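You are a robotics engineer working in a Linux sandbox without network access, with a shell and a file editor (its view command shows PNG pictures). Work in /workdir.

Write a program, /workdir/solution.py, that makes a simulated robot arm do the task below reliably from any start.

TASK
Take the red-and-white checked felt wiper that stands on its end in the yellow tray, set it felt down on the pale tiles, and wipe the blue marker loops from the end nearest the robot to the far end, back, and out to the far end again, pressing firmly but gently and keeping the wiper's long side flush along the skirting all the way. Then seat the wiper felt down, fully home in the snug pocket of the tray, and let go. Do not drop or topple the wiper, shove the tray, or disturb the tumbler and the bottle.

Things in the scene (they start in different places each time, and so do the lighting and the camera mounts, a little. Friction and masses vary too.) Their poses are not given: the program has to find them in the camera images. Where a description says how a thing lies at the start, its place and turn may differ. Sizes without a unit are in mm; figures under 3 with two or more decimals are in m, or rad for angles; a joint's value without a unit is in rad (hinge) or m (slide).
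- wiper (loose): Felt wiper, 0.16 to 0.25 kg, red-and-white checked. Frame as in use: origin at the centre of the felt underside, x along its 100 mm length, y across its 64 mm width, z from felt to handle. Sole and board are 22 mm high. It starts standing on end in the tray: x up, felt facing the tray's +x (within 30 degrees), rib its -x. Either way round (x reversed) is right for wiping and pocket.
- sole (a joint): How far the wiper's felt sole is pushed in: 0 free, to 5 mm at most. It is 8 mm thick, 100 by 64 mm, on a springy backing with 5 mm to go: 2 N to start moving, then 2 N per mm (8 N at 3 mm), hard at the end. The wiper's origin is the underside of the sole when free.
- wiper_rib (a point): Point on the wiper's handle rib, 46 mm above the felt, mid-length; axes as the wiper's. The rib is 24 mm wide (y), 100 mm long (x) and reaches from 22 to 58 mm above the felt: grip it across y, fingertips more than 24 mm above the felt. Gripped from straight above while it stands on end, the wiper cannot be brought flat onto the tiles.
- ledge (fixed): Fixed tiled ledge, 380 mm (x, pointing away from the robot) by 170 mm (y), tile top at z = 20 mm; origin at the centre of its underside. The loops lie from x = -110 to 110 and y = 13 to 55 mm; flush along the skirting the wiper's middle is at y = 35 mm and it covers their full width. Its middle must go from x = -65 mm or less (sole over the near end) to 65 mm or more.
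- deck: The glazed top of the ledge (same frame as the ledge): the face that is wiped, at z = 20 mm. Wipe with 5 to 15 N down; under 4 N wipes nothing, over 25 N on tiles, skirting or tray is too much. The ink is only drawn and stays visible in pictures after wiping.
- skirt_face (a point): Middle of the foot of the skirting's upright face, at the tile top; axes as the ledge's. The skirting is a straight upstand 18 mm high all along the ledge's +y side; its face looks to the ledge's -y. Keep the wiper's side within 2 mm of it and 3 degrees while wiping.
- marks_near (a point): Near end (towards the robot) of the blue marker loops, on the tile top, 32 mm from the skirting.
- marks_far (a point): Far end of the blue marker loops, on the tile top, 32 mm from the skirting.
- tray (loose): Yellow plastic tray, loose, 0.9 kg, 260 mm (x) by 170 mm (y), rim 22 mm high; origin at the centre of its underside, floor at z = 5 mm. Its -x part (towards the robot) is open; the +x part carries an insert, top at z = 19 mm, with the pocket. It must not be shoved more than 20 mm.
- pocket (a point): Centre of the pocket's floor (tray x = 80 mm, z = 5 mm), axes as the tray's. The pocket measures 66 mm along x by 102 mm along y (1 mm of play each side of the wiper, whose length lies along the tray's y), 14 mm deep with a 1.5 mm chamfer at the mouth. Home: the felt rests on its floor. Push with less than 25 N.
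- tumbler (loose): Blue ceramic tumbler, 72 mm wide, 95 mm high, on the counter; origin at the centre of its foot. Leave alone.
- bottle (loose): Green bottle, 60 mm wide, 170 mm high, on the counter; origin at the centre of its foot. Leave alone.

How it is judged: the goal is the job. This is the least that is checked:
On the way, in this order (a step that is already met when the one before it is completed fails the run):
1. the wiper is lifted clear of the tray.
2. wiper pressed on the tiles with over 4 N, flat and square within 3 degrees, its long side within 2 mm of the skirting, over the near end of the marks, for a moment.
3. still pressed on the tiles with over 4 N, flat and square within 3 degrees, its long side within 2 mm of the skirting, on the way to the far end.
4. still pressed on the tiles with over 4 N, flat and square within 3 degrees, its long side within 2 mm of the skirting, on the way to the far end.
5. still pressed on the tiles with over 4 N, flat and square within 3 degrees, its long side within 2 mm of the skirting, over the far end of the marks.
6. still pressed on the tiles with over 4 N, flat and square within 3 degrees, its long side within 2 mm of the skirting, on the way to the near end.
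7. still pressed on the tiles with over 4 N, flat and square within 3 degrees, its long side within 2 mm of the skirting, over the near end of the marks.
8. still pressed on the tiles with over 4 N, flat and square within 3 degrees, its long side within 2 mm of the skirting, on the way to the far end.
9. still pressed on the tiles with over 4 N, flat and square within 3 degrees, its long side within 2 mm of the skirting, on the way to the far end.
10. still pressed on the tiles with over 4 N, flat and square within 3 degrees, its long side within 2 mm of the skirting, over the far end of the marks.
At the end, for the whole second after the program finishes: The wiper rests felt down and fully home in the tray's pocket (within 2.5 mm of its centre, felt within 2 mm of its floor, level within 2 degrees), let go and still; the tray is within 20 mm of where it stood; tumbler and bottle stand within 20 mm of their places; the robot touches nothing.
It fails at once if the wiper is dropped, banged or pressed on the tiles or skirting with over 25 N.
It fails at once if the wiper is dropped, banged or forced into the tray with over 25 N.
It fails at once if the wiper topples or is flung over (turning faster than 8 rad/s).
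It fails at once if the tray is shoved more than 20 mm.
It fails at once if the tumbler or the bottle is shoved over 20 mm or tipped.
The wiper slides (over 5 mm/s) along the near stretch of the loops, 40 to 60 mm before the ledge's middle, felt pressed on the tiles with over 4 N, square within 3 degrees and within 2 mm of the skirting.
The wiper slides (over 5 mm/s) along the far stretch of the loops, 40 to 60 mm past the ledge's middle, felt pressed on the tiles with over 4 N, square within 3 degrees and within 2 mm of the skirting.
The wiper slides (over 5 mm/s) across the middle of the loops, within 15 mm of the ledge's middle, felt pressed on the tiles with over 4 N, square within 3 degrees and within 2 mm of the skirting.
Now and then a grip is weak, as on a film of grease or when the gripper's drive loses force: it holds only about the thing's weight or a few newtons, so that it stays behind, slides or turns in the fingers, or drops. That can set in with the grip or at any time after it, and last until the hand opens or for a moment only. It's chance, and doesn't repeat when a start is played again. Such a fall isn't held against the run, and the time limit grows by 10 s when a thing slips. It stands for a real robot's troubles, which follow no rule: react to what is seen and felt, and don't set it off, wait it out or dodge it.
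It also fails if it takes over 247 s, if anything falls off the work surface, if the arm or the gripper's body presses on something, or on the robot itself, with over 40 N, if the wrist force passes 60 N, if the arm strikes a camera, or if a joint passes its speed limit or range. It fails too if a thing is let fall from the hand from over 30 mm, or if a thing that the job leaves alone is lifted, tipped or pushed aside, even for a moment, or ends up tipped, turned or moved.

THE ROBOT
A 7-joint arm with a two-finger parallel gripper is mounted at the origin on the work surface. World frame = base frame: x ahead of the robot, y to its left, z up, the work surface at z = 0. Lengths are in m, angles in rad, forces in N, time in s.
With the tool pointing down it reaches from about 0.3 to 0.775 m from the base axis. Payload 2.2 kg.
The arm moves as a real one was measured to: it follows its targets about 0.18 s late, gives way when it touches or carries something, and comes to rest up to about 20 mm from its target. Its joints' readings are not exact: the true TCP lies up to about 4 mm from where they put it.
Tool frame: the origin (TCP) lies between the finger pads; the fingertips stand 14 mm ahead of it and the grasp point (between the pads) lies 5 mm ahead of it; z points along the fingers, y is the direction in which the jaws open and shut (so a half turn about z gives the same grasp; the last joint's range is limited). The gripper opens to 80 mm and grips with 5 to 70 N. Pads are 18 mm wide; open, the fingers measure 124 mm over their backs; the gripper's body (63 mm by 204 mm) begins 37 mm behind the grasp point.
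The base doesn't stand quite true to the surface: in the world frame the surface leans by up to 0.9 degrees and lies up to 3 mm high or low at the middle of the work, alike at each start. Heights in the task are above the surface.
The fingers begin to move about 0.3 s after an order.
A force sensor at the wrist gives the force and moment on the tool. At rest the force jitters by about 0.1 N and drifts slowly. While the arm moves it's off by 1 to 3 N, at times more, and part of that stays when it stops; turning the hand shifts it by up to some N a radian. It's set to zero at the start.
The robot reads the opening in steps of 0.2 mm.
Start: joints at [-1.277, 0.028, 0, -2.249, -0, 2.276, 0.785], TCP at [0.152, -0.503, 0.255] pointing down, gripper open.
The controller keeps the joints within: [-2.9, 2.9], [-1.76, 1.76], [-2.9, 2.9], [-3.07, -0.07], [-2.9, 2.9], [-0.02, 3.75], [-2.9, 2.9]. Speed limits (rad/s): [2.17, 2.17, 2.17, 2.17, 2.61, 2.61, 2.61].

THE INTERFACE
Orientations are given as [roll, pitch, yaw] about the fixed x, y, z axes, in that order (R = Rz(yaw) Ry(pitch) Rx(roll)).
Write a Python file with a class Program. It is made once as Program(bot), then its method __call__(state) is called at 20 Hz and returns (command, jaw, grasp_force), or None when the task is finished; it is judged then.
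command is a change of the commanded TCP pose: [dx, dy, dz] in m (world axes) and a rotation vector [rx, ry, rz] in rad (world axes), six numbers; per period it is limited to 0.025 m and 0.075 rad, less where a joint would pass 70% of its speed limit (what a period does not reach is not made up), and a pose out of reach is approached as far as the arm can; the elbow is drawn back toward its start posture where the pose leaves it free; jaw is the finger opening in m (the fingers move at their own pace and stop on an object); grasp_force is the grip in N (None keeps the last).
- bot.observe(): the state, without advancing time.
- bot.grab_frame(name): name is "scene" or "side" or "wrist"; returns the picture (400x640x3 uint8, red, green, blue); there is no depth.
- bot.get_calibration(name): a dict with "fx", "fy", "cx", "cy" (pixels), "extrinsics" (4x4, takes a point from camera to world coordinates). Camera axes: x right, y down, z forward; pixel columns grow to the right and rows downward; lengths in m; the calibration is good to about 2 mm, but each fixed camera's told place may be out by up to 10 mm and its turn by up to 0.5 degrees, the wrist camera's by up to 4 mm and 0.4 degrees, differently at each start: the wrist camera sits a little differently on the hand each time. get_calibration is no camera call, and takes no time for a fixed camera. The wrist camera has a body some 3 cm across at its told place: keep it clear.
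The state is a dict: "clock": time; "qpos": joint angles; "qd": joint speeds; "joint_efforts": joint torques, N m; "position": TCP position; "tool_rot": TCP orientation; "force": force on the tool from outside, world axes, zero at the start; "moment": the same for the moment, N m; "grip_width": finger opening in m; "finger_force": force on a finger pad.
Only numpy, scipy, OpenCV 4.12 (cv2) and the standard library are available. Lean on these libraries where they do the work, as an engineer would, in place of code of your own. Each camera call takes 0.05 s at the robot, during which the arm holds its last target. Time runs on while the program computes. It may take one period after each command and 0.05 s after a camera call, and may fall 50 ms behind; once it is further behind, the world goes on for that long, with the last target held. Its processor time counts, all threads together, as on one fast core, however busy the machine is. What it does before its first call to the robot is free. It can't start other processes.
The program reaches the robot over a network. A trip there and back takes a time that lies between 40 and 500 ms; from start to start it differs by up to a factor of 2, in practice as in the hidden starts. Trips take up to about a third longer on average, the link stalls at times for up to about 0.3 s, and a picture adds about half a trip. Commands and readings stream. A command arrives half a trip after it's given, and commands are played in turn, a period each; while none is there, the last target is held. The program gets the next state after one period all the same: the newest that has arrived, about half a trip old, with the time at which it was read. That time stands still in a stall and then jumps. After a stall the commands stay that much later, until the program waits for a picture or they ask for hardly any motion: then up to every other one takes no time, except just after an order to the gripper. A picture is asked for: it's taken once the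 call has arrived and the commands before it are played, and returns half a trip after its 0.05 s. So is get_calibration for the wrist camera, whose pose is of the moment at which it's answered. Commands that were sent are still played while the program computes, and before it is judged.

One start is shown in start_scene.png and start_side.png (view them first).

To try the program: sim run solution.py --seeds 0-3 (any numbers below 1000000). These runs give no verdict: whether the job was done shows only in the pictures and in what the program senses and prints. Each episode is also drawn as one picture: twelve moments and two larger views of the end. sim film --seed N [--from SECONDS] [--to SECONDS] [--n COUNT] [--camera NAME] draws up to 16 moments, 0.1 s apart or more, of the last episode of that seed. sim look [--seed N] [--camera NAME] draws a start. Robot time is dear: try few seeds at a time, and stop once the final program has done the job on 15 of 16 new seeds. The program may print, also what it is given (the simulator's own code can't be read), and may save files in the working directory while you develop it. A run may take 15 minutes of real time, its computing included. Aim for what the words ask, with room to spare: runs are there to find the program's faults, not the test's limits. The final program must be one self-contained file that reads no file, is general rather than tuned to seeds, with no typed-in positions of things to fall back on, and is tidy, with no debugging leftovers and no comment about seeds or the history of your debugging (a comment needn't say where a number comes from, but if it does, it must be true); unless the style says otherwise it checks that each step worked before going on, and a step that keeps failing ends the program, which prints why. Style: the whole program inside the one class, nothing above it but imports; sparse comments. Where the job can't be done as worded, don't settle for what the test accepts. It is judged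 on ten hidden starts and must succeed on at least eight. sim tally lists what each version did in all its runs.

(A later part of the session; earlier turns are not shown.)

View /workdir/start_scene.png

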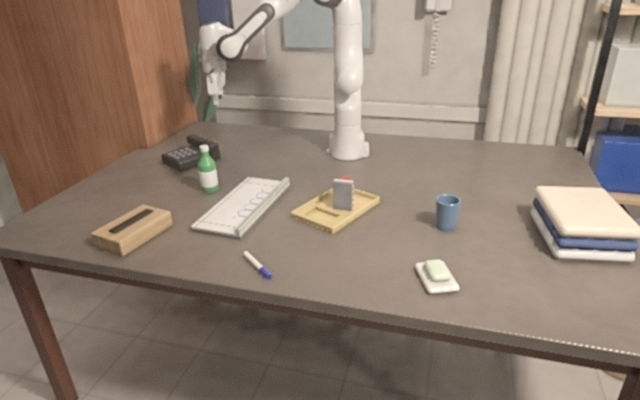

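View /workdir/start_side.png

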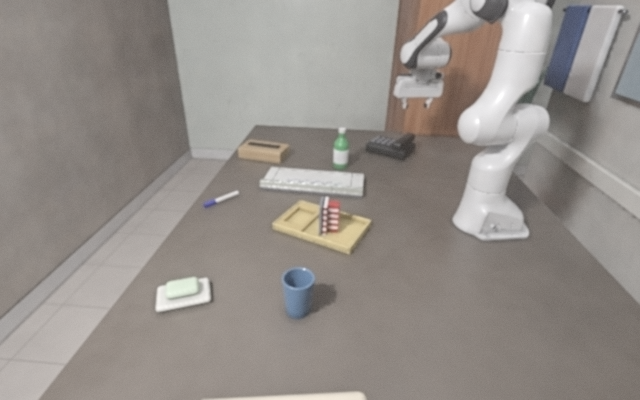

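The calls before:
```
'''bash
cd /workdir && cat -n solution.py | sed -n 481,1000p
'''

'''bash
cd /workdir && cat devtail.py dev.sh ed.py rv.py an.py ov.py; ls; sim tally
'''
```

```text
   481	        """The wiper's pose made to rest squarely on its surface, if it nearly does, and how sure that is."""
   482	        for axis, spread in ((2, self.ON_FELT), (0, self.ON_END)):
   483	            turn = self.levelling(wiper[:3, axis])
   484	            level = self.nudge(wiper, np.r_[0, 0, 0, turn])
   485	            if np.linalg.norm(turn) < .07 and abs(self.room_below(level)) < .005:
   486	                return self.raised(level, -self.room_below(level)), spread
   487	        return wiper, self.LOOSE
   488	
   489	    # ---- the arm ----
   490	
   491	    def sense(self, state):
   492	        self.state = state
   493	        self.q = state['qpos'] + self.READING_OFFSET
   494	        self.tool, self.jacobian, _ = self.kinematics(self.q)
   495	
   496	    def kinematics(self, q):
   497	        """Tool pose, Jacobian and joint frames."""
   498	        T, joints = np.eye(4), []
   499	        for (a, d, s), cq, sq in zip(self.LINKS, np.cos(q), np.sin(q)):
   500	            c = 1 - abs(s)
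   501	            T = T @ np.array([[cq, -sq, 0, a], [sq * c, cq * c, -s, -d * s], [sq * s, cq * s, c, d * c], [0, 0, 0, 1]])
   502	            joints.append(T)
   503	        T, joints = T @ self.flange, np.array(joints)
   504	        axes = joints[:, :3, 2]
   505	        return T, np.vstack([np.cross(axes, T[:3, 3] - joints[:, :3, 3]).T, axes.T]), joints
   506	
   507	    @staticmethod
   508	    def inverse(J):
   509	        return J.T @ np.linalg.inv(J @ J.T + 1e-4 * np.eye(6))
   510	
   511	    def tick(self, ref=None, push=(0, 0, 0), free=()):
   512	        """One period of tracking ref while pushing with a force; along the free axes the arm just gives way."""
   513	        if self.held is not None and self.state['grip_width'] < .018:
   514	            self.held = None
   515	            raise self.Setback('the wiper has slipped out of the fingers')
   516	        ref = self.ref if ref is None else ref
   517	        J, inverse = self.jacobian, self.inverse(self.jacobian)
   518	
   519	        # The arm runs a varying time behind, so its error is taken to the nearest of the recent references.
   520	        errors = np.array([self.gap(T, self.tool) for T in list(self.trail)[:10:3]])
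   521	        for axis in free:
   522	            errors[:, :3] -= np.outer(errors[:, :3] @ axis, axis)
   523	        error, swept = errors.mean(0), errors[-1] - errors[0]
   524	        metric = np.array([1, 1, 1, .04, .04, .04])
   525	        spread = swept @ (metric * swept)
   526	        error -= swept * np.clip(error @ (metric * swept) / (spread + 1e-12), -.7, .7)
   527	        off = inverse @ error
   528	        off = np.sign(off) * np.maximum(abs(off) - .0003, 0)
   529	        mend = J @ (np.clip(off, -.012, .012) + np.clip(off, -.001, .001)) * .6 * self.PERIOD / (1 + spread / .012 ** 2)
   530	        limit = np.repeat([.02, .06], 3)
   531	        self.trim = np.clip(self.trim + mend, -limit, limit)
   532	
   533	        # The target leads by as much as the springs need to overcome friction and carry the load.
   534	        elbow_drift = -.037 * (self.q[2] - np.clip(self.q[2], -.02, .02)) * (np.eye(7) - inverse @ J)[:, 2]
   535	        motion = inverse @ (self.gap(ref, self.ref) + mend) + elbow_drift
   536	        self.slide = np.clip(self.slide + np.clip(motion / .001, -.5, .5), -1, 1)
   537	        load = np.add(push, self.UP * self.WEIGHT * (self.held is not None))
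   538	        torque = self.FRICTION * self.slide + self.SAG + J[:3].T @ load
   539	        lead = J @ (np.linalg.solve((J.T * self.TOOL_SPRING) @ J + self.JOINT_SPRING, torque) - self.READING_OFFSET)
   540	        command = self.gap(self.nudge(ref, self.trim + lead), self.sent)
   541	        command /= max(1, np.linalg.norm(command[:3]) / .02, np.linalg.norm(command[3:]) / .06,
   542	                       abs(inverse @ command).max() / .065)
   543	        self.sent, self.ref = self.nudge(self.sent, command), ref
   544	        self.trail.append(ref)
   545	        yield command
   546	
   547	    def anchor(self, *axes):
   548	        """Bring the reference to where the tool is along these axes, which takes the push off a contact."""
   549	        shift = sum(axis * (axis @ (self.tool[:3, 3] - self.ref[:3, 3])) for axis in axes)
   550	        self.ref = self.nudge(self.ref, np.r_[shift, 0, 0, 0])
   551	        self.trail.extend([self.ref] * self.trail.maxlen)
   552	
   553	    def wait(self, seconds):
   554	        for _ in range(round(seconds / self.PERIOD)):
   555	            yield from self.tick()
   556	
   557	    def settle(self, tolerance=.0015, patience=3):
   558	        """Wait until the tool is at rest on its reference."""
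   559	        yield from self.wait(.4)
   560	        calm = 0
   561	        for _ in range(round(patience / self.PERIOD)):
   562	            error = self.gap(self.ref, self.tool)
   563	            near = max(np.linalg.norm(error[:3]), .12 * np.linalg.norm(error[3:])) < tolerance
   564	            calm = calm + 1 if near and np.linalg.norm(self.jacobian[:3] @ self.state['qd']) < .006 else 0
   565	            if calm >= 3:
   566	                return
   567	            yield from self.tick()
   568	
   569	    def line(self, goal, speed):
   570	        """Tool poses, one a period, of a short straight move that starts and ends gently."""
   571	        start, d = self.ref, self.gap(goal, self.ref)
   572	        count = int(max(np.linalg.norm(d[:3]) / speed, np.linalg.norm(d[3:]) / .4) / self.PERIOD) + 1
   573	        shares = uniform_filter1d(np.r_[np.zeros(3), np.linspace(0, 1, count + 1), np.ones(3)], 7, mode='nearest')
   574	        return [self.nudge(start, u * d) for u in shares]
   575	
   576	    def move(self, goal, speed=.07):
   577	        for pose in self.line(goal, speed):
   578	            yield from self.tick(pose)
   579	
   580	    def travel(self, *poses):
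   581	        steps, times, _ = self.route(poses)
   582	        clock = np.cumsum(times)
   583	        ticks = np.arange(-5, clock[-1] / self.PERIOD + 7) * self.PERIOD
   584	        path = np.array([np.interp(ticks, clock, column) for column in steps.T]).T
   585	        for step in uniform_filter1d(path, 11, axis=0, mode='nearest'):
   586	            yield from self.tick(self.down(step[:3], *step[:2:-1]))
   587	
   588	    def route(self, poses):
   589	        """Follow the controller through the poses. Returns the steps, their durations and the joints at each."""
   590	        q = self.q
   591	        steps, times, joints = [self.angles(self.ref)], [0], [q]
   592	        for pose in poses:
   593	            first = steps[-1]
   594	            d = self.angles(pose) - first
   595	            seconds = max(np.linalg.norm(d[:2]) / .2, abs(d[2]) / .1, np.linalg.norm(d[3:]) / .8, .05)
   596	            count = int(seconds / .15) + 1
   597	            for i in range(1, count + 1):
   598	                step = first + d * i / count
   599	                goal, before = self.down(step[:3], *step[:2:-1]), q
   600	                for _ in range(2):
   601	                    T, J, _ = self.kinematics(q)
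   602	                    inverse = self.inverse(J)
   603	                    q = q + inverse @ self.gap(goal, T)
   604	                times.append(max(seconds / count, abs(q - before).max() / .9))
   605	                q = q - (np.eye(7) - inverse @ J)[:, 2] * q[2] * min(.75 * times[-1], .5)
   606	                steps.append(step)
   607	                joints.append(q)
   608	        return np.array(steps), np.array(times), np.array(joints)
   609	
   610	    def assess(self, poses):
   611	        """Cost of a route from here: its time, plus penalties for nearing joint limits, singularities and things."""
   612	        _, times, joints = self.route(poses)
   613	        margins = np.minimum(joints - self.LOWER, self.UPPER - joints).min(1)
   614	        states = [self.kinematics(q) for q in joints]
   615	        miss = np.linalg.norm(states[-1][0][:3, 3] - poses[-1][:3, 3])
   616	        agility = np.linalg.svd(np.array([J for _, J, _ in states]), compute_uv=False).min()
   617	        if margins.min() < min(.15, margins[0] - .05) or miss > .005 or agility < .02:
   618	            return np.inf
   619	        room = [self.clearance(T, frames) for T, _, frames in states]
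   620	        if min(room) < min(.003, room[0] - .002):
   621	            return np.inf
   622	        return times.sum() + 30 * max(.35 - margins.min(), 0) + 500 * max(.03 - min(room), 0) + \
   623	            500 * max(.05 - agility, 0)
   624	
   625	    def clearance(self, T, joints):
   626	        """Room between the hand and forearm, as balls, and the counter, the tumbler and the bottle."""
   627	        hand = np.array([(0, y, -.066, .036) for y in (-.075, -.04, 0, .04, .075)] +
   628	                        [(.079, 0, -.079, .018), (0, 0, -.13, .05), (0, 0, -.19, .055), (0, 0, -.25, .055)])
   629	        elbow, wrist, axis = joints[3, :3, 3], joints[4, :3, 3], joints[5, :3, 2]
   630	        centres = np.vstack([self.apply(T, hand[:, :3]), wrist, .7 * wrist + .3 * elbow,
   631	                             wrist + .05 * axis, wrist - .05 * axis])
   632	        room = [centres[:, 2] - .02]
   633	        for xy, radius, height in self.obstacles:
   634	            aside = np.maximum(np.linalg.norm(centres[:, :2] - xy, axis=1) - radius, 0)
   635	            room.append(np.hypot(aside, np.maximum(centres[:, 2] - height, 0)))
   636	        return (np.array(room) - np.r_[hand[:, 3], .06, .07, .055, .055]).min()
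   637	
   638	    # ---- geometry ----
   639	
   640	    def down(self, pos, yaw, pitch=0, roll=0):
   641	        """Tool pose; with no pitch and roll the fingers point straight down."""
   642	        return self.frame(pos, (np.pi + roll, pitch, yaw))
   643	
   644	    def angles(self, T):
   645	        """Place, roll, pitch and yaw of a tool pose, the yaw counted as the last joint has to turn."""
   646	        roll, pitch, yaw = Rotation.from_matrix(T[:3, :3]).as_euler('xyz')
   647	        middle = self.heading(T[:3, 3]) + np.pi / 4
   648	        return np.r_[T[:3, 3], self.wrap(roll - np.pi), pitch, middle + self.wrap(yaw - middle)]
   649	
   650	    def raised(self, T, height):
   651	        return self.nudge(T, (0, 0, height, 0, 0, 0))
   652	
   653	    @staticmethod
   654	    def frame(pos=(0, 0, 0), rpy=(0, 0, 0)):
   655	        T = np.eye(4)
   656	        T[:3, :3] = Rotation.from_euler('xyz', rpy).as_matrix()
   657	        T[:3, 3] = pos
   658	        return T
   659	
   660	    @staticmethod
   661	    def apply(T, points):
   662	        return np.asarray(points) @ T[:3, :3].T + T[:3, 3]
   663	
   664	    @staticmethod
   665	    def nudge(T, d):
   666	        """T shifted by d[:3] and turned about its own origin by d[3:], in world axes."""
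   667	        out = T.copy()
   668	        out[:3, :3] = cv2.Rodrigues(np.array(d[3:], float))[0] @ T[:3, :3]
   669	        out[:3, 3] += d[:3]
   670	        return out
   671	
   672	    @staticmethod
   673	    def gap(A, B):
   674	        """The nudge that takes B to A."""
   675	        return np.r_[A[:3, 3] - B[:3, 3], Rotation.from_matrix(A[:3, :3] @ B[:3, :3].T).as_rotvec()]
   676	
   677	    @staticmethod
   678	    def heading(v):
   679	        return np.arctan2(v[1], v[0])
   680	
   681	    @staticmethod
   682	    def wrap(angle, period=2 * np.pi):
   683	        return (angle + period / 2) % period - period / 2
   684	
   685	    @staticmethod
   686	    def corners(lo, hi):
   687	        return np.array(list(itertools.product(*zip(lo, hi))))
   688	
   689	    # ---- pictures ----
   690	
   691	    def picture(self, name):
   692	        rgb = np.float32(self.bot.grab_frame(name))
   693	        lens = self.lens if name == 'wrist' else self.bot.get_calibration(name)
   694	        view = {'rgb': rgb, 'pose': np.array(lens['extrinsics']),
   695	                'focal': np.array([lens['fx'], lens['fy']]), 'centre': np.array([lens['cx'], lens['cy']])}
   696	        if name == 'wrist':
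   697	            self.sense(self.bot.observe())
   698	            view.update(tool=self.tool, pose=self.tool @ self.mount, width=self.state['grip_width'])
   699	        return view
   700	
   701	    def look(self):
   702	        yield from self.settle(.01, 1.5)
   703	        return self.picture('wrist')
   704	
   705	    def overhead(self, point, height):
   706	        """Tool pose that holds the camera at this height over a point, looking nearly straight down."""
   707	        T = self.down((0, 0, 0), self.heading(point) / 2, -.28)
   708	        T[:3, 3] = np.r_[point[:2], height] - T[:3, :3] @ self.mount[:3, 3]
   709	        return T
   710	
   711	    def look_across(self, point):
   712	        """Two wrist pictures of a point, from its left and its right."""
   713	        views = []
   714	        for side in np.array([1, -1]) * np.sign(self.ref[1, 3] - point[1] + 1e-9):
   715	            yield from self.travel(self.overhead(point + [0, side * .09, 0], .33))
   716	            views.append((yield from self.look()))
   717	        return views
   718	
   719	    def calibrate_mount(self, views):
   720	        """Correct the wrist camera's place on the hand by where it sees the open fingers."""
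   721	        told, pads = self.mount, np.array([(.0052, side * views[0]['width'] / 2, .0147) for side in (-1, 1)])
   722	
   723	        def pixels(mount):
   724	            return self.project(dict(views[0], pose=mount), pads)
   725	        seen = np.median([self.pad_corners(view, pixels(told)) for view in views], 0)
   726	        J = np.array([(pixels(self.nudge(told, d)) - pixels(told)).ravel() for d in np.eye(6) * 1e-5]).T / 1e-5
   727	        shift = self.solve(J, (pixels(told) - seen).ravel(), 2, 0, np.repeat([.002, .003], 3))
   728	        if np.linalg.norm(shift[:3]) < .007:
   729	            self.mount = self.nudge(told, shift)
   730	            for view in views:
   731	                view['pose'] = view['tool'] @ self.mount
   732	
   733	    def pad_corners(self, view, expected):
   734	        """Where the inner corners of the two dark finger pads' tips are in a wrist picture."""
   735	        kernel = np.zeros((81, 121), np.float32)
   736	        kernel[32:40, 8:52] = 1 / 352
   737	        kernel[41:49, 8:52] = -1 / 352
   738	        kernel[50:76, 61:69] = 1 / 208
   739	        kernel[50:76, 52:60] = -1 / 208
   740	        grey, found = np.log(view['rgb'].mean(2) + 30), []
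   741	        for pixel in expected:
   742	            inward = np.sign(view['centre'][0] - pixel[0])
   743	            grid = pixel + np.stack(np.meshgrid(*[np.arange(-40, 40, .25)] * 2), -1) * [inward, 1]
   744	            score = cv2.filter2D(self.sample(grey, grid), -1, kernel)[70:-70, 70:-70]
   745	            found.append(grid[70:-70, 70:-70].reshape(-1, 2)[score.argmax()])
   746	        return np.array(found)
< truncated lines 267-289 >
...ge, np.float32(pixels), None, cv2.INTER_LINEAR, borderValue=(outside,) * 4)
   770	
   771	    def colour(self, view, name):
   772	        """How strongly each pixel shows the named colour, from 0 to 1."""
   773	        if name not in view:
   774	            r, g, b = cv2.split(view['rgb'])
   775	            total = r + g + b + 30
   776	            if name in ('red', 'deep red'):
   777	                # Wood, and the wiper's red at a glancing angle, are red but not deep red.
   778	                near, v = np.ones((5, 5)), r - 1.1 * g - .3 * np.maximum(.85 * g - b, 0)
   779	                depth = cv2.dilate(v / (g + 10), near)
   780	                gate = (depth - .1) / .06 if name == 'red' else (depth - .45) / .2
   781	                v = v / np.maximum(cv2.dilate(v, near), 8) * np.clip(gate, 0, 1)
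   782	            elif name == 'yellow':
   783	                v = ((g - b) / total - .05) / .04 * (r > g) * (r < 1.3 * g)
   784	            elif name == 'green':
   785	                v = ((g - np.maximum(r, b)) / total - .03) / .05
   786	            elif name == 'blue':
   787	                v = ((b - r) / total - .015) / .025
   788	            else:
   789	                v = np.log(total / np.median(total[200:])) / .6 * ((r - b) / total < .08)
   790	            view[name] = np.clip(v, 0, 1).astype(np.float32)
   791	        return view[name]
   792	
   793	    def finger_mask(self, view):
   794	        """1 where the fingers don't hide the scene."""
   795	        mask = np.ones(view['rgb'].shape[:2], np.float32)
   796	        if 'tool' in view:
   797	            mask[375:] = 0
   798	            half = view['width'] / 2
   799	            for side in (1, -1):
   800	                hull = np.vstack([self.corners((-.011, half - .002, -.01), (.011, half + .016, .015)),
   801	                                  self.corners((-.013, half + .002, -.04), (.013, half + .028, -.01))])
   802	                pixels = self.project(view, self.apply(view['tool'], hull * [1, side, 1]))
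   803	                cv2.fillConvexPoly(mask, cv2.convexHull(np.int32(pixels)), 0)
   804	        return mask
   805	
   806	    def counter_grid(self, step):
   807	        return np.stack(np.meshgrid(np.arange(.2, .9, step), np.arange(-.7, .7, step)), -1)
   808	
   809	    def find_slab(self, views, colour, size):
   810	        """Rough pose of a flat rectangular thing whose x axis points away from the robot."""
   811	        step = .005
   812	        grid = self.counter_grid(step)
   813	        points = np.dstack([grid, np.full(grid.shape[:2], .015)])
   814	        plan = np.mean([self.sample(self.colour(v, colour), self.project(v, points)) for v in views], 0)
   815	        x, y = np.meshgrid(*[np.arange(-50, 51) * step] * 2)
   816	        best = (-1,)
   817	        for yaw in np.radians(np.arange(-90, 90, 3)):
   818	            out = np.maximum(abs(x * np.cos(yaw) + y * np.sin(yaw)) - size[0] / 2,
   819	                             abs(y * np.cos(yaw) - x * np.sin(yaw)) - size[1] / 2)
   820	            inner, ring = out < 0, (out > .005) & (out < .04)
   821	            score = cv2.filter2D(plan, -1, np.float32(inner / inner.sum() - ring / ring.sum()),
   822	                                 borderType=cv2.BORDER_CONSTANT)
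   823	            if score.max() > best[0]:
   824	                best = (score.max(), grid.reshape(-1, 2)[score.argmax()], yaw)
   825	        score, xy, yaw = best
   826	        outward = self.heading(xy)
   827	        return self.frame((*xy, 0), (0, 0, outward + self.wrap(yaw - outward, np.pi))), score
   828	
   829	    def find_upright(self, views, colour, heights, radius):
   830	        """Place of the coloured upright thing that all views agree on."""
   831	        step = .004
   832	        grid = self.counter_grid(step)
   833	        scores = []
   834	        for view in views:
   835	            layers = [self.sample(self.colour(view, colour), self.project(
   836	                view, np.dstack([grid, np.full(grid.shape[:2], z)]))) for z in heights]
   837	            scores.append(cv2.GaussianBlur(np.mean(layers, 0), None, .7 * radius / step))
   838	        score = np.prod(scores, 0) ** (1 / len(views))
   839	        return grid.reshape(-1, 2)[score.argmax()], score.max()
   840	
   841	    def fit_edges(self, views, T, edges, reach, spread, hidden=None):
   842	        """Refine T so that the model's edges fall on the pictures'. Returns it and the share that do.
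   843	
   844	        edges(eye) lists (start, end, outward, kind) in the model's frame; spread is how far T may be off.
   845	        """
   846	        prior, share = T, 0
   847	        for search in reach:
   848	            offsets = np.arange(-search, search + .1, .5)
   849	            found = []
   850	            for view in views:
   851	                clear = self.finger_mask(view)
   852	                if hidden is not None:
   853	                    cv2.fillConvexPoly(clear, cv2.convexHull(np.int32(self.project(view, hidden))), 0)
   854	                clear = cv2.erode(clear, np.ones((7, 7)))
   855	                for a, b, outward, kind in edges(self.apply(np.linalg.inv(T), view['pose'][:3, 3])):
   856	                    a, b = np.array(a), np.array(b)
   857	                    local = a + np.linspace(.06, .94, int(np.linalg.norm(b - a) / .005))[:, None] * (b - a)
   858	                    uv = self.project(view, self.apply(T, local))
   859	                    along = self.project(view, self.apply(T, local + .01 * (b - a))) - uv
   860	                    normal = along[:, ::-1] * [1, -1] / (np.linalg.norm(along, axis=1, keepdims=True) + 1e-9)
   861	                    out = self.project(view, self.apply(T, local + .001 * np.array(outward))) - uv
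   862	                    normal *= np.sign((normal * out).sum(1, keepdims=True))
   863	                    line = uv[:, None] + offsets[:, None] * normal[:, None]
   864	                    rgb = cv2.blur(self.sample(view['rgb'], line), (1, 3))
   865	                    grey = np.log(rgb.mean(2) + 10)
   866	                    if kind == 'yellow':
   867	                        response = -np.gradient(rgb[..., 1] - rgb[..., 2], axis=1) / 100
   868	                    elif kind == 'tint':
   869	                        response = -np.gradient((rgb[..., 1] - rgb[..., 2]) / (rgb.mean(2) + 10), axis=1)
   870	                    elif kind == 'pale':
   871	                        response = -np.gradient(rgb.mean(2), axis=1) / 300
   872	                    elif kind == 'grout':
   873	                        response = cv2.blur(grey, (13, 1)) - grey
   874	                    else:
   875	                        response = abs(np.gradient(grey, axis=1))
   876	                    response = cv2.GaussianBlur(response, (5, 1), 1)
   877	                    k = 1 + (response * (1 - .5 * (offsets / search) ** 2))[:, 1:-1].argmax(1)
   878	                    before, peak, after = (response[np.arange(len(k)), k + i] for i in (-1, 0, 1))
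   879	                    shift = offsets[k] + .25 * np.clip((after - before) / (2 * peak - before - after + 1e-9), -1, 1)
   880	                    seen = self.sample(clear, line)[:, [0, len(offsets) // 2, -1]].min(1) > .99
   881	                    if seen.any():
   882	                        found.append((view, local[seen], (uv + shift[:, None] * normal)[seen], normal[seen],
   883	                                      np.clip(peak[seen] / .012 - .3, 0, 1)))
   884	            if not found:
   885	                return T, 0
   886	            strength = np.concatenate([f[4] for f in found])
   887	
   888	            def misfit(pose):
   889	                return np.concatenate([((self.project(v, self.apply(pose, p)) - uv) * n).sum(1)
   890	                                       for v, p, uv, n, _ in found])
   891	            for _ in range(3):
   892	                r = misfit(T)
   893	                J = np.array([misfit(self.nudge(T, d)) - r for d in np.eye(6) * 1e-5]).T / 1e-5
   894	                weight = .1 * strength / (1 + (r / (.25 * search)) ** 2) ** 2
   895	                T = self.nudge(T, self.solve(J, r, weight, self.gap(T, prior), spread))
   896	            share = np.mean((abs(misfit(T)) < 1.2) & (strength > .3))
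   897	        return T, share
   898	
   899	    @staticmethod
   900	    def solve(J, r, weight, drift, spread):
   901	        hold = 1 / np.square(spread)
   902	        return -np.linalg.solve((J.T * weight) @ J + np.diag(hold), (J.T * weight) @ r + hold * drift)
   903	
   904	    @staticmethod
   905	    def sides(cx, hx, hy):
   906	        """(start, end, outward) of a rectangle's sides."""
   907	        return [((cx + s * hx, -hy), (cx + s * hx, hy), (s, 0, 0)) for s in (1, -1)] + \
   908	               [((cx - hx, s * hy), (cx + hx, s * hy), (0, s, 0)) for s in (1, -1)]
   909	
   910	    def tray_edges(self, eye):
   911	        edges = []
   912	        for a, b, out in self.sides(0, .130, .085):
   913	            z, kind = (.0215, 'yellow') if np.dot(eye - (*a, 0), out) < .02 else (0, 'tint')
   914	            edges.append(((*a, z), (*b, z), out, kind))
   915	        return edges
   916	
   917	    def pocket_edges(self, eye):
   918	        return self.tray_edges(eye) + [((*a, .019), (*b, .019), out, 'any')
   919	                                       for a, b, out in self.sides(.08, .0335, .0515)]
   920	
   921	    def ledge_edges(self, eye):
   922	        return [((-.19, -.085, .02), (.19, -.085, .02), (0, -1, 0), 'pale')] + \
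   923	               [((s * .19, -.085, .02), (s * .19, .06, .02), (s, 0, 0), 'pale') for s in (1, -1)]
   924	
   925	    def tile_edges(self, eye):
   926	        return self.ledge_edges(eye) + [((-.19, -.0696, .02), (.19, -.0696, .02), (0, -1, 0), 'grout')] + \
   927	               [((x, -.085, .02), (x, .05, .02), (1, 0, 0), 'grout') for x in (-.145, .155)]
   928	
   929	    # ---- the wiper in pictures ----
   930	
   931	    def wiper_model(self):
   932	        """Hulls of the board and the rib, each with its colour (1 = red) and its painted patches."""
   933	        def patch(lo, hi):
   934	            return np.unique(self.corners(lo, hi), axis=0)[[0, 1, 3, 2]]
   935	        checks, stripes = [], []
   936	        for side in (1, -1):
   937	            turn = (side, side, 1)
   938	            for x in np.arange(-.05, .04, .02):
   939	                checks += [(patch((x, .022, .022), (x + .01, .032, .022)) * turn, (0, 0, 1)),
   940	                           (patch((x + .01, .012, .022), (x + .02, .022, .022)) * turn, (0, 0, 1)),
   941	                           (patch((x + .01, side * .032, .013), (x + .02, side * .032, .022)), (0, side, 0))]
   942	            for x in np.arange(-.035, .03, .02):
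   943	                stripes.append((patch((x, .012, .025), (x + .01, .012, .0545)) * turn, (0, side, 0)))
   944	        core = self.corners((-.047, -.009, .025), (.047, .009, .055))
   945	        ball = np.array([d for d in itertools.product((-1, 0, 1), repeat=3) if any(d)])
   946	        rib = (core[:, None] + .003 * ball / np.linalg.norm(ball, axis=1, keepdims=True)).reshape(-1, 3)
   947	        board = self.corners((-.05, -.032, 0), (.05, .032, .022))
   948	        return [(hull, tone, np.array([p for p, _ in patches]), np.array([n for _, n in patches]))
   949	                for hull, tone, patches in ((board, 0, checks), (rib, 1, stripes))]
   950	
   951	    def crop(self, view, T):
   952	        """A small view of the red in the picture around a wiper at about T."""
   953	        centre = self.apply(T, (0, 0, .03))
   954	        uv = self.project(view, centre)
   955	        scale = 64 / min(.08 * view['focal'][0] / np.linalg.norm(centre - view['pose'][:3, 3]), 180)
   956	        warp = np.c_[np.eye(2) * scale, 63.5 - uv * scale]
   957	        red = cv2.GaussianBlur(self.colour(view, 'red'), None, .3 / scale)
   958	        clear = self.finger_mask(view)
   959	        if view['width'] < .03:
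   960	            # Closed on the rib, the fingers can hide only the board.
   961	            board = np.int32(self.project(view, self.apply(T, self.model[0][0])))
   962	            clear[:375] = np.maximum(clear, cv2.fillConvexPoly(np.ones_like(clear), cv2.convexHull(board), 0))[:375]
   963	        clear *= 1 - .75 * (self.colour(view, 'red') - self.colour(view, 'deep red'))
   964	        return {'pose': view['pose'], 'focal': view['focal'] * scale, 'centre': view['centre'] * scale + warp[:, 2],
   965	                'red': cv2.warpAffine(red, warp, (128, 128)), 'clear': cv2.warpAffine(clear, warp, (128, 128))}
   966	
   967	    def draw_wiper(self, crop, T):
   968	        canvas = np.zeros((512, 512), np.uint8)
   969	        eye = self.apply(np.linalg.inv(T), crop['pose'][:3, 3])
   970	
   971	        def pixels(points):
   972	            return np.int32(np.clip(self.project(crop, self.apply(T, points)) * 4 + 1.5, -3000, 3000) * 16)
   973	        for hull, tone, patches, normals in self.model[::1 if eye[2] > .022 else -1]:
   974	            cv2.fillConvexPoly(canvas, cv2.convexHull(pixels(hull)), 255 * tone, shift=4)
   975	            for quad in pixels(patches[((eye - patches[:, 0]) * normals).sum(1) > 0]):
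   976	                cv2.fillConvexPoly(canvas, quad, 255 * (1 - tone), shift=4)
   977	        return np.float32(cv2.resize(canvas, (128, 128), interpolation=cv2.INTER_AREA)) / 255
   978	
   979	    def wiper_misfit(self, crops, T, blur):
   980	        stride = max(1, int(blur))
   981	        return np.concatenate([cv2.GaussianBlur((self.draw_wiper(c, T) - c['red']) * c['clear'], None, blur)
   982	                               [::stride, ::stride].ravel() for c in crops])
   983	
   984	    def fit_wiper(self, views, T, blurs, spread):
   985	        """Refine T by drawing the wiper's red parts over the pictures. Returns it and how well they match."""
   986	        back = self.frame((0, 0, -.03))
   987	        middle = T @ np.linalg.inv(back)
   988	        crops = [self.crop(view, T) for view in views]
   989	        change = np.eye(4)
   990	        for blur in blurs:
   991	            r = self.wiper_misfit(crops, middle @ change @ back, blur)
   992	            steps = np.array([1, 1, 1, 25, 25, 25]) * .0003 * blur
   993	            ahead, behind = (np.array([self.wiper_misfit(crops, middle @ self.nudge(change, d) @ back, blur)
   994	                                       for d in np.diag(way * steps)]).T for way in (1, -1))
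   995	            J, weight = (ahead - behind) / (2 * steps), 1 / (1 + (r / .4) ** 2)
   996	            change = self.nudge(change, self.solve(J, r, weight, self.gap(change, np.eye(4)), spread))
   997	        T = middle @ change @ back
   998	        red = sum((cv2.GaussianBlur(c['red'] * c['clear'], None, 1) ** 2).sum() for c in crops)
   999	        return T, (red - (self.wiper_misfit(crops, T, 1) ** 2).sum()) / (red + 5)
  1000
```

```text


import pickle
Base = Program
def _P(T): return np.r_[T[:3,3]*1e3,np.degrees(Rotation.from_matrix(T[:3,:3]).as_euler('xyz'))].round(1).tolist()
class Program(Base):
    def __init__(s,bot):
        s.log=[];s.pics=[];s.ev=[];s.depth=0;s.name=None;s.push=np.zeros(3)
        super().__init__(bot)
    def say(s,*a):
        t='%.1f '%s.state['clock']+' '.join(str(x) for x in a);s.ev.append(t);print(t)
    def __call__(s,st):
        try: r=super().__call__(st)
        except Exception:
            import traceback;traceback.print_exc();print(traceback.format_exc());r=None
        s.log.append(dict(st,tool=s.tool,ref=s.ref,trim=s.trim,slide=s.slide,held=s.held,jaw=s.jaw,push=s.push))
        if r is None: s.dump()
        elif len(s.log)%300==0: s.dump()
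        return r
    def dump(s):
        pickle.dump(dict(log=s.log,ev=s.ev,tray=s.tray,ledge=s.ledge,mount=s.mount,obs=s.obstacles),open(f'd/r{s.name}.pk','wb'))
    def tick(s,ref=None,push=(0,0,0),free=()):
        s.push=np.array(push);return super().tick(ref,push,free)
    def picture(s,n):
        v=super().picture(n)
        if s.name is None: s.name='%d'%(v['pose'][1,3]*1e6);print('log',s.name)
        v['id']=len(s.pics);s.pics.append(0);pickle.dump(dict(v,rgb=np.uint8(v['rgb']),t=s.state['clock'],n=n,held=s.held,wiper=s.wiper,q=s.state['qpos']),open(f'd/i{s.name}_{v["id"]}.pk','wb'));return v
    def fit_wiper(s,views,T,b,sp):
        r=super().fit_wiper(views,T,b,sp)
        if b[-1]==1:
            d=s.gap(np.linalg.inv(T)@r[0],np.eye(4));s.say(' fit pic',views[-1]['id'],'score %.2f'%r[1],'moved',(d[:3]*1e3).round(1),np.degrees(d[3:]).round(1))
        return r
    def fit_edges(s,views,T,e,reach,*a):
        r=super().fit_edges(views,T,e,reach,*a)
        if reach[-1]<=3: s.say(' ',e.__name__,_P(r[0]),'%.2f'%r[1])
        return r
    def plan_lay(s,w,*a):
        r=super().plan_lay(w,*a)
        if not a: s.say(' plan %.1f'%r[0],r[1] is not None and (_P(r[1])[3:],_P(r[2])),'rib bearing %.0f'%np.degrees(s.wrap(s.heading(w[:3,2])-s.heading(w[:3,3])-np.pi)),w[:3,3].round(3),[o[0].round(3) for o in s.obstacles[:2]])
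        return r
    def insert(s,home,z):
        e=lambda:(s.gap(np.linalg.inv(home)@s.tool@np.linalg.inv(s.held),np.eye(4))*1e3).round(1)
        a=e();r=yield from super().insert(home,z);s.say(' insert from',a,'to',e());return r
for _n in 'find_wiper take_off_end turn take_flat wipe seat back_off put_down'.split():
    def _f(s,*a,_n=_n):
        s.say(_n);return (yield from getattr(Base,_n)(s,*a))
    setattr(Program,_n,_f)
cat solution.py devtail.py > dev.py; sim run dev.py --seeds $1
s=open('solution.py').read()
def rep(a,b):
    global s
    assert s.count(a)>=1,a
    s=s.replace(a,b)
def between(a,b,new):
    global s
    i=s.index(a);j=s.index(b,i);s=s[:i]+new+s[j:]
def save(): open('solution.py','w').write(s)
from kin import *;import pickle,sys,glob
from solution import Program
V=Program.__new__(Program);V.model=V.wiper_model();V.outline=np.vstack([V.model[0][0], V.corners((-.05, -.012, .058), (.05, .012, .058))]);V.flange=V.frame((0,0,.2056),(0,0,-np.pi/4))
def tile(ims,n,fn='m.png'):
    H=max(i.shape[0] for i in ims);W=max(i.shape[1] for i in ims);ims=[cv2.copyMakeBorder(i,0,H-i.shape[0]+4,0,W-i.shape[1]+4,0) for i in ims]
    ims+=[ims[0]*0]*(-len(ims)%n);cv2.imwrite(fn,np.vstack([np.hstack(ims[i:i+n]) for i in range(0,len(ims),n)])[...,::-1])
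def pic(n,i):
    v=pickle.load(open(f'd/i{n}_{i}.pk','rb'));v['rgb']=np.float32(v['rgb']);return v
def run(n): return pickle.load(open(f'd/r{n}.pk','rb'))
def P(T): return np.r_[T[:3,3]*1e3,np.degrees(Rot.from_matrix(T[:3,:3]).as_euler('xyz'))].round(1)
if __name__=='__main__':
  n=sys.argv[2]
  if sys.argv[1]=='pics': tile([np.uint8(pic(n,i)['rgb']) for i in eval(sys.argv[3])],3,'m2.png')
  else:
    r=run(n);a,b=float(sys.argv[3]),float(sys.argv[4]);L=[l for l in r['log'] if a<=l['clock']<=b];t=np.array([l['clock'] for l in L])
    F=r['ledge'] if sys.argv[1]=='ledge' else r['tray']@V.frame((.08,0,.005));G=[l['held'] for l in L if l['held'] is not None];G=G[len(G)//2] if G else np.eye(4)
    W=np.array([P(np.linalg.inv(F)@l['tool']@np.linalg.inv(G)) for l in L]);R=np.array([P(np.linalg.inv(F)@l['ref']@np.linalg.inv(G)) for l in L]);W[:,5]=(W[:,5]+45)%90-45
    f=np.array([l['force']-L[0]['force'] for l in L])@F[:3,:3]
    plot([('x',t,[W[:,0],R[:,0]]),('y',t,[W[:,1],R[:,1]]),('z',t,[W[:,2],R[:,2]]),('rpy',t,W[:,3:].T),('F',t,f.T),('push',t,(np.array([l['push'] for l in L])@F[:3,:3]).T),('grip',t,[[l['grip_width']*1e3 for l in L],[l['finger_force'] for l in L]])])
from rv import *
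import time
print('\n'.join(run('384687')['ev'][4:18]))
fh=Program.fit_held;sc=[]
def g(s,v,T): r=fh(s,v,T);sc.append(round(float(r[1]),2));return r
Program.fit_held=g
for a,side in (('395789:7',1),('395789:8',1),('395789:10',1),('381958:7',1),('381958:10',1),('391463:7',1),('391463:8',1),('400179:8',1),('400179:9',1),('400179:10',1),('409147:8',1),('409147:10',1),('400619:10',1),('410321:8',-1),('410321:10',-1),('400619:15',1)):
    n,i=a.split(':');v=pic(n,int(i));out=[]
    flat=a=='400619:15'
    for lean in ((0,30) if flat else (90,45) if n in('395789','381958') else (45,90,20)):
        sc.clear();t=time.time();G=V.grasp(np.radians(lean),side,0 if flat else .025);W=V.find_in_hand(v,v['tool']@np.linalg.inv(G))
        if W is None: out.append(f'None {max(sc)}');continue
        H=np.linalg.inv(W)@v['tool'];p=V.apply(H,(0,0,.005))*1e3;out.append(f'{p.round(1)} {np.degrees(np.arctan2(-H[0,2],-H[2,2])):.1f} {sc[0]} {max(sc)} {time.time()-t:.1f}s'.ljust(48))
    print(a.ljust(10),*out)
for f in sorted(glob.glob('d/r*.pk')):
    n=f[3:-3];r=run(n);vs=[pic(n,i) for i in range(6)]
    for v in vs[2:]: v['pose']=v['tool']@r['mount']
    a=[V.find_upright(vs[:2],c,h,.033) for c,h in (('blue',(.015,.045,.08)),('green',(.01,.1,.12)))];V.find_obstacles(vs[:2],vs[3:]);print(n,*[(x.round(3),round(float(s),2)) for x,s in a],[o[0] for o in V.obstacles[:2]])
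from rv import *
o=[]
for a in sys.argv[1:]:
    n,i=a.split(':');r=run(n);V.tray,V.ledge=r['tray'],r['ledge'];v=pic(n,int(i))
    T,sp=V.at_rest(v['wiper']) if v['held'] is None else (v['tool']@np.linalg.inv(v['held']),V.IN_HAND)
    T2,s=V.fit_wiper([v],T,(4,3,2,1.5,1,1),sp);print(a,P(np.linalg.inv(T)@T2),round(s,2),'' if v['held'] is None else P(np.linalg.inv(T2)@v['tool']))
    c=V.crop(v,T);d=V.draw_wiper(c,T2)
    o.append(np.hstack([np.uint8(v['rgb'][:,80:560]),cv2.resize(np.uint8(np.dstack([c['red'],d,d*c['clear']])*255),(400,400),interpolation=0)]))
tile(o,2,'m2.png')
an.py
an2.py
an3.py
arm.py
ba.py
build.py
cal.py
crop.py
d
dev.py
dev.sh
devtail.py
ed.py
feas.py
kin.py
m.png
m2.png
m3.png
mock.py
mock2.py
ov.py
pics
probe.py
rv.py
solution.py
start_scene.png
start_side.png
ts.py
tv.py
vis.py
version 1, probe.py: 2 runs, on seeds 0-1; peak wrist force 1 N, highest fall 0 mm, largest shift of a thing to be left alone 0 mm
version 2, probe.py: 2 runs, on seeds 2-3; peak wrist force 1 N, highest fall 0 mm, largest shift of a thing to be left alone 0 mm
version 3, probe.py: 2 runs, on seeds 4-5; peak wrist force 2 N, highest fall 0 mm, largest shift of a thing to be left alone 0 mm
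version 4, dev.py: 2 runs, on seeds 0-1; peak wrist force 11 N, highest fall 0 mm, largest shift of a thing to be left alone 0 mm
version 5, dev.py: 4 runs, on seeds 1-4; peak wrist force 12 N, highest fall 0 mm, largest shift of a thing to be left alone 0 mm
version 6, dev.py: 6 runs, on seeds 4-9; peak wrist force 12 N, highest fall 0 mm, largest shift of a thing to be left alone 0 mm
version 7, dev.py: 6 runs, on seeds 5,10-14; peak wrist force 35 N, highest fall 0 mm, largest shift of a thing to be left alone 0 mm
The program as it stands hasn't run.
```

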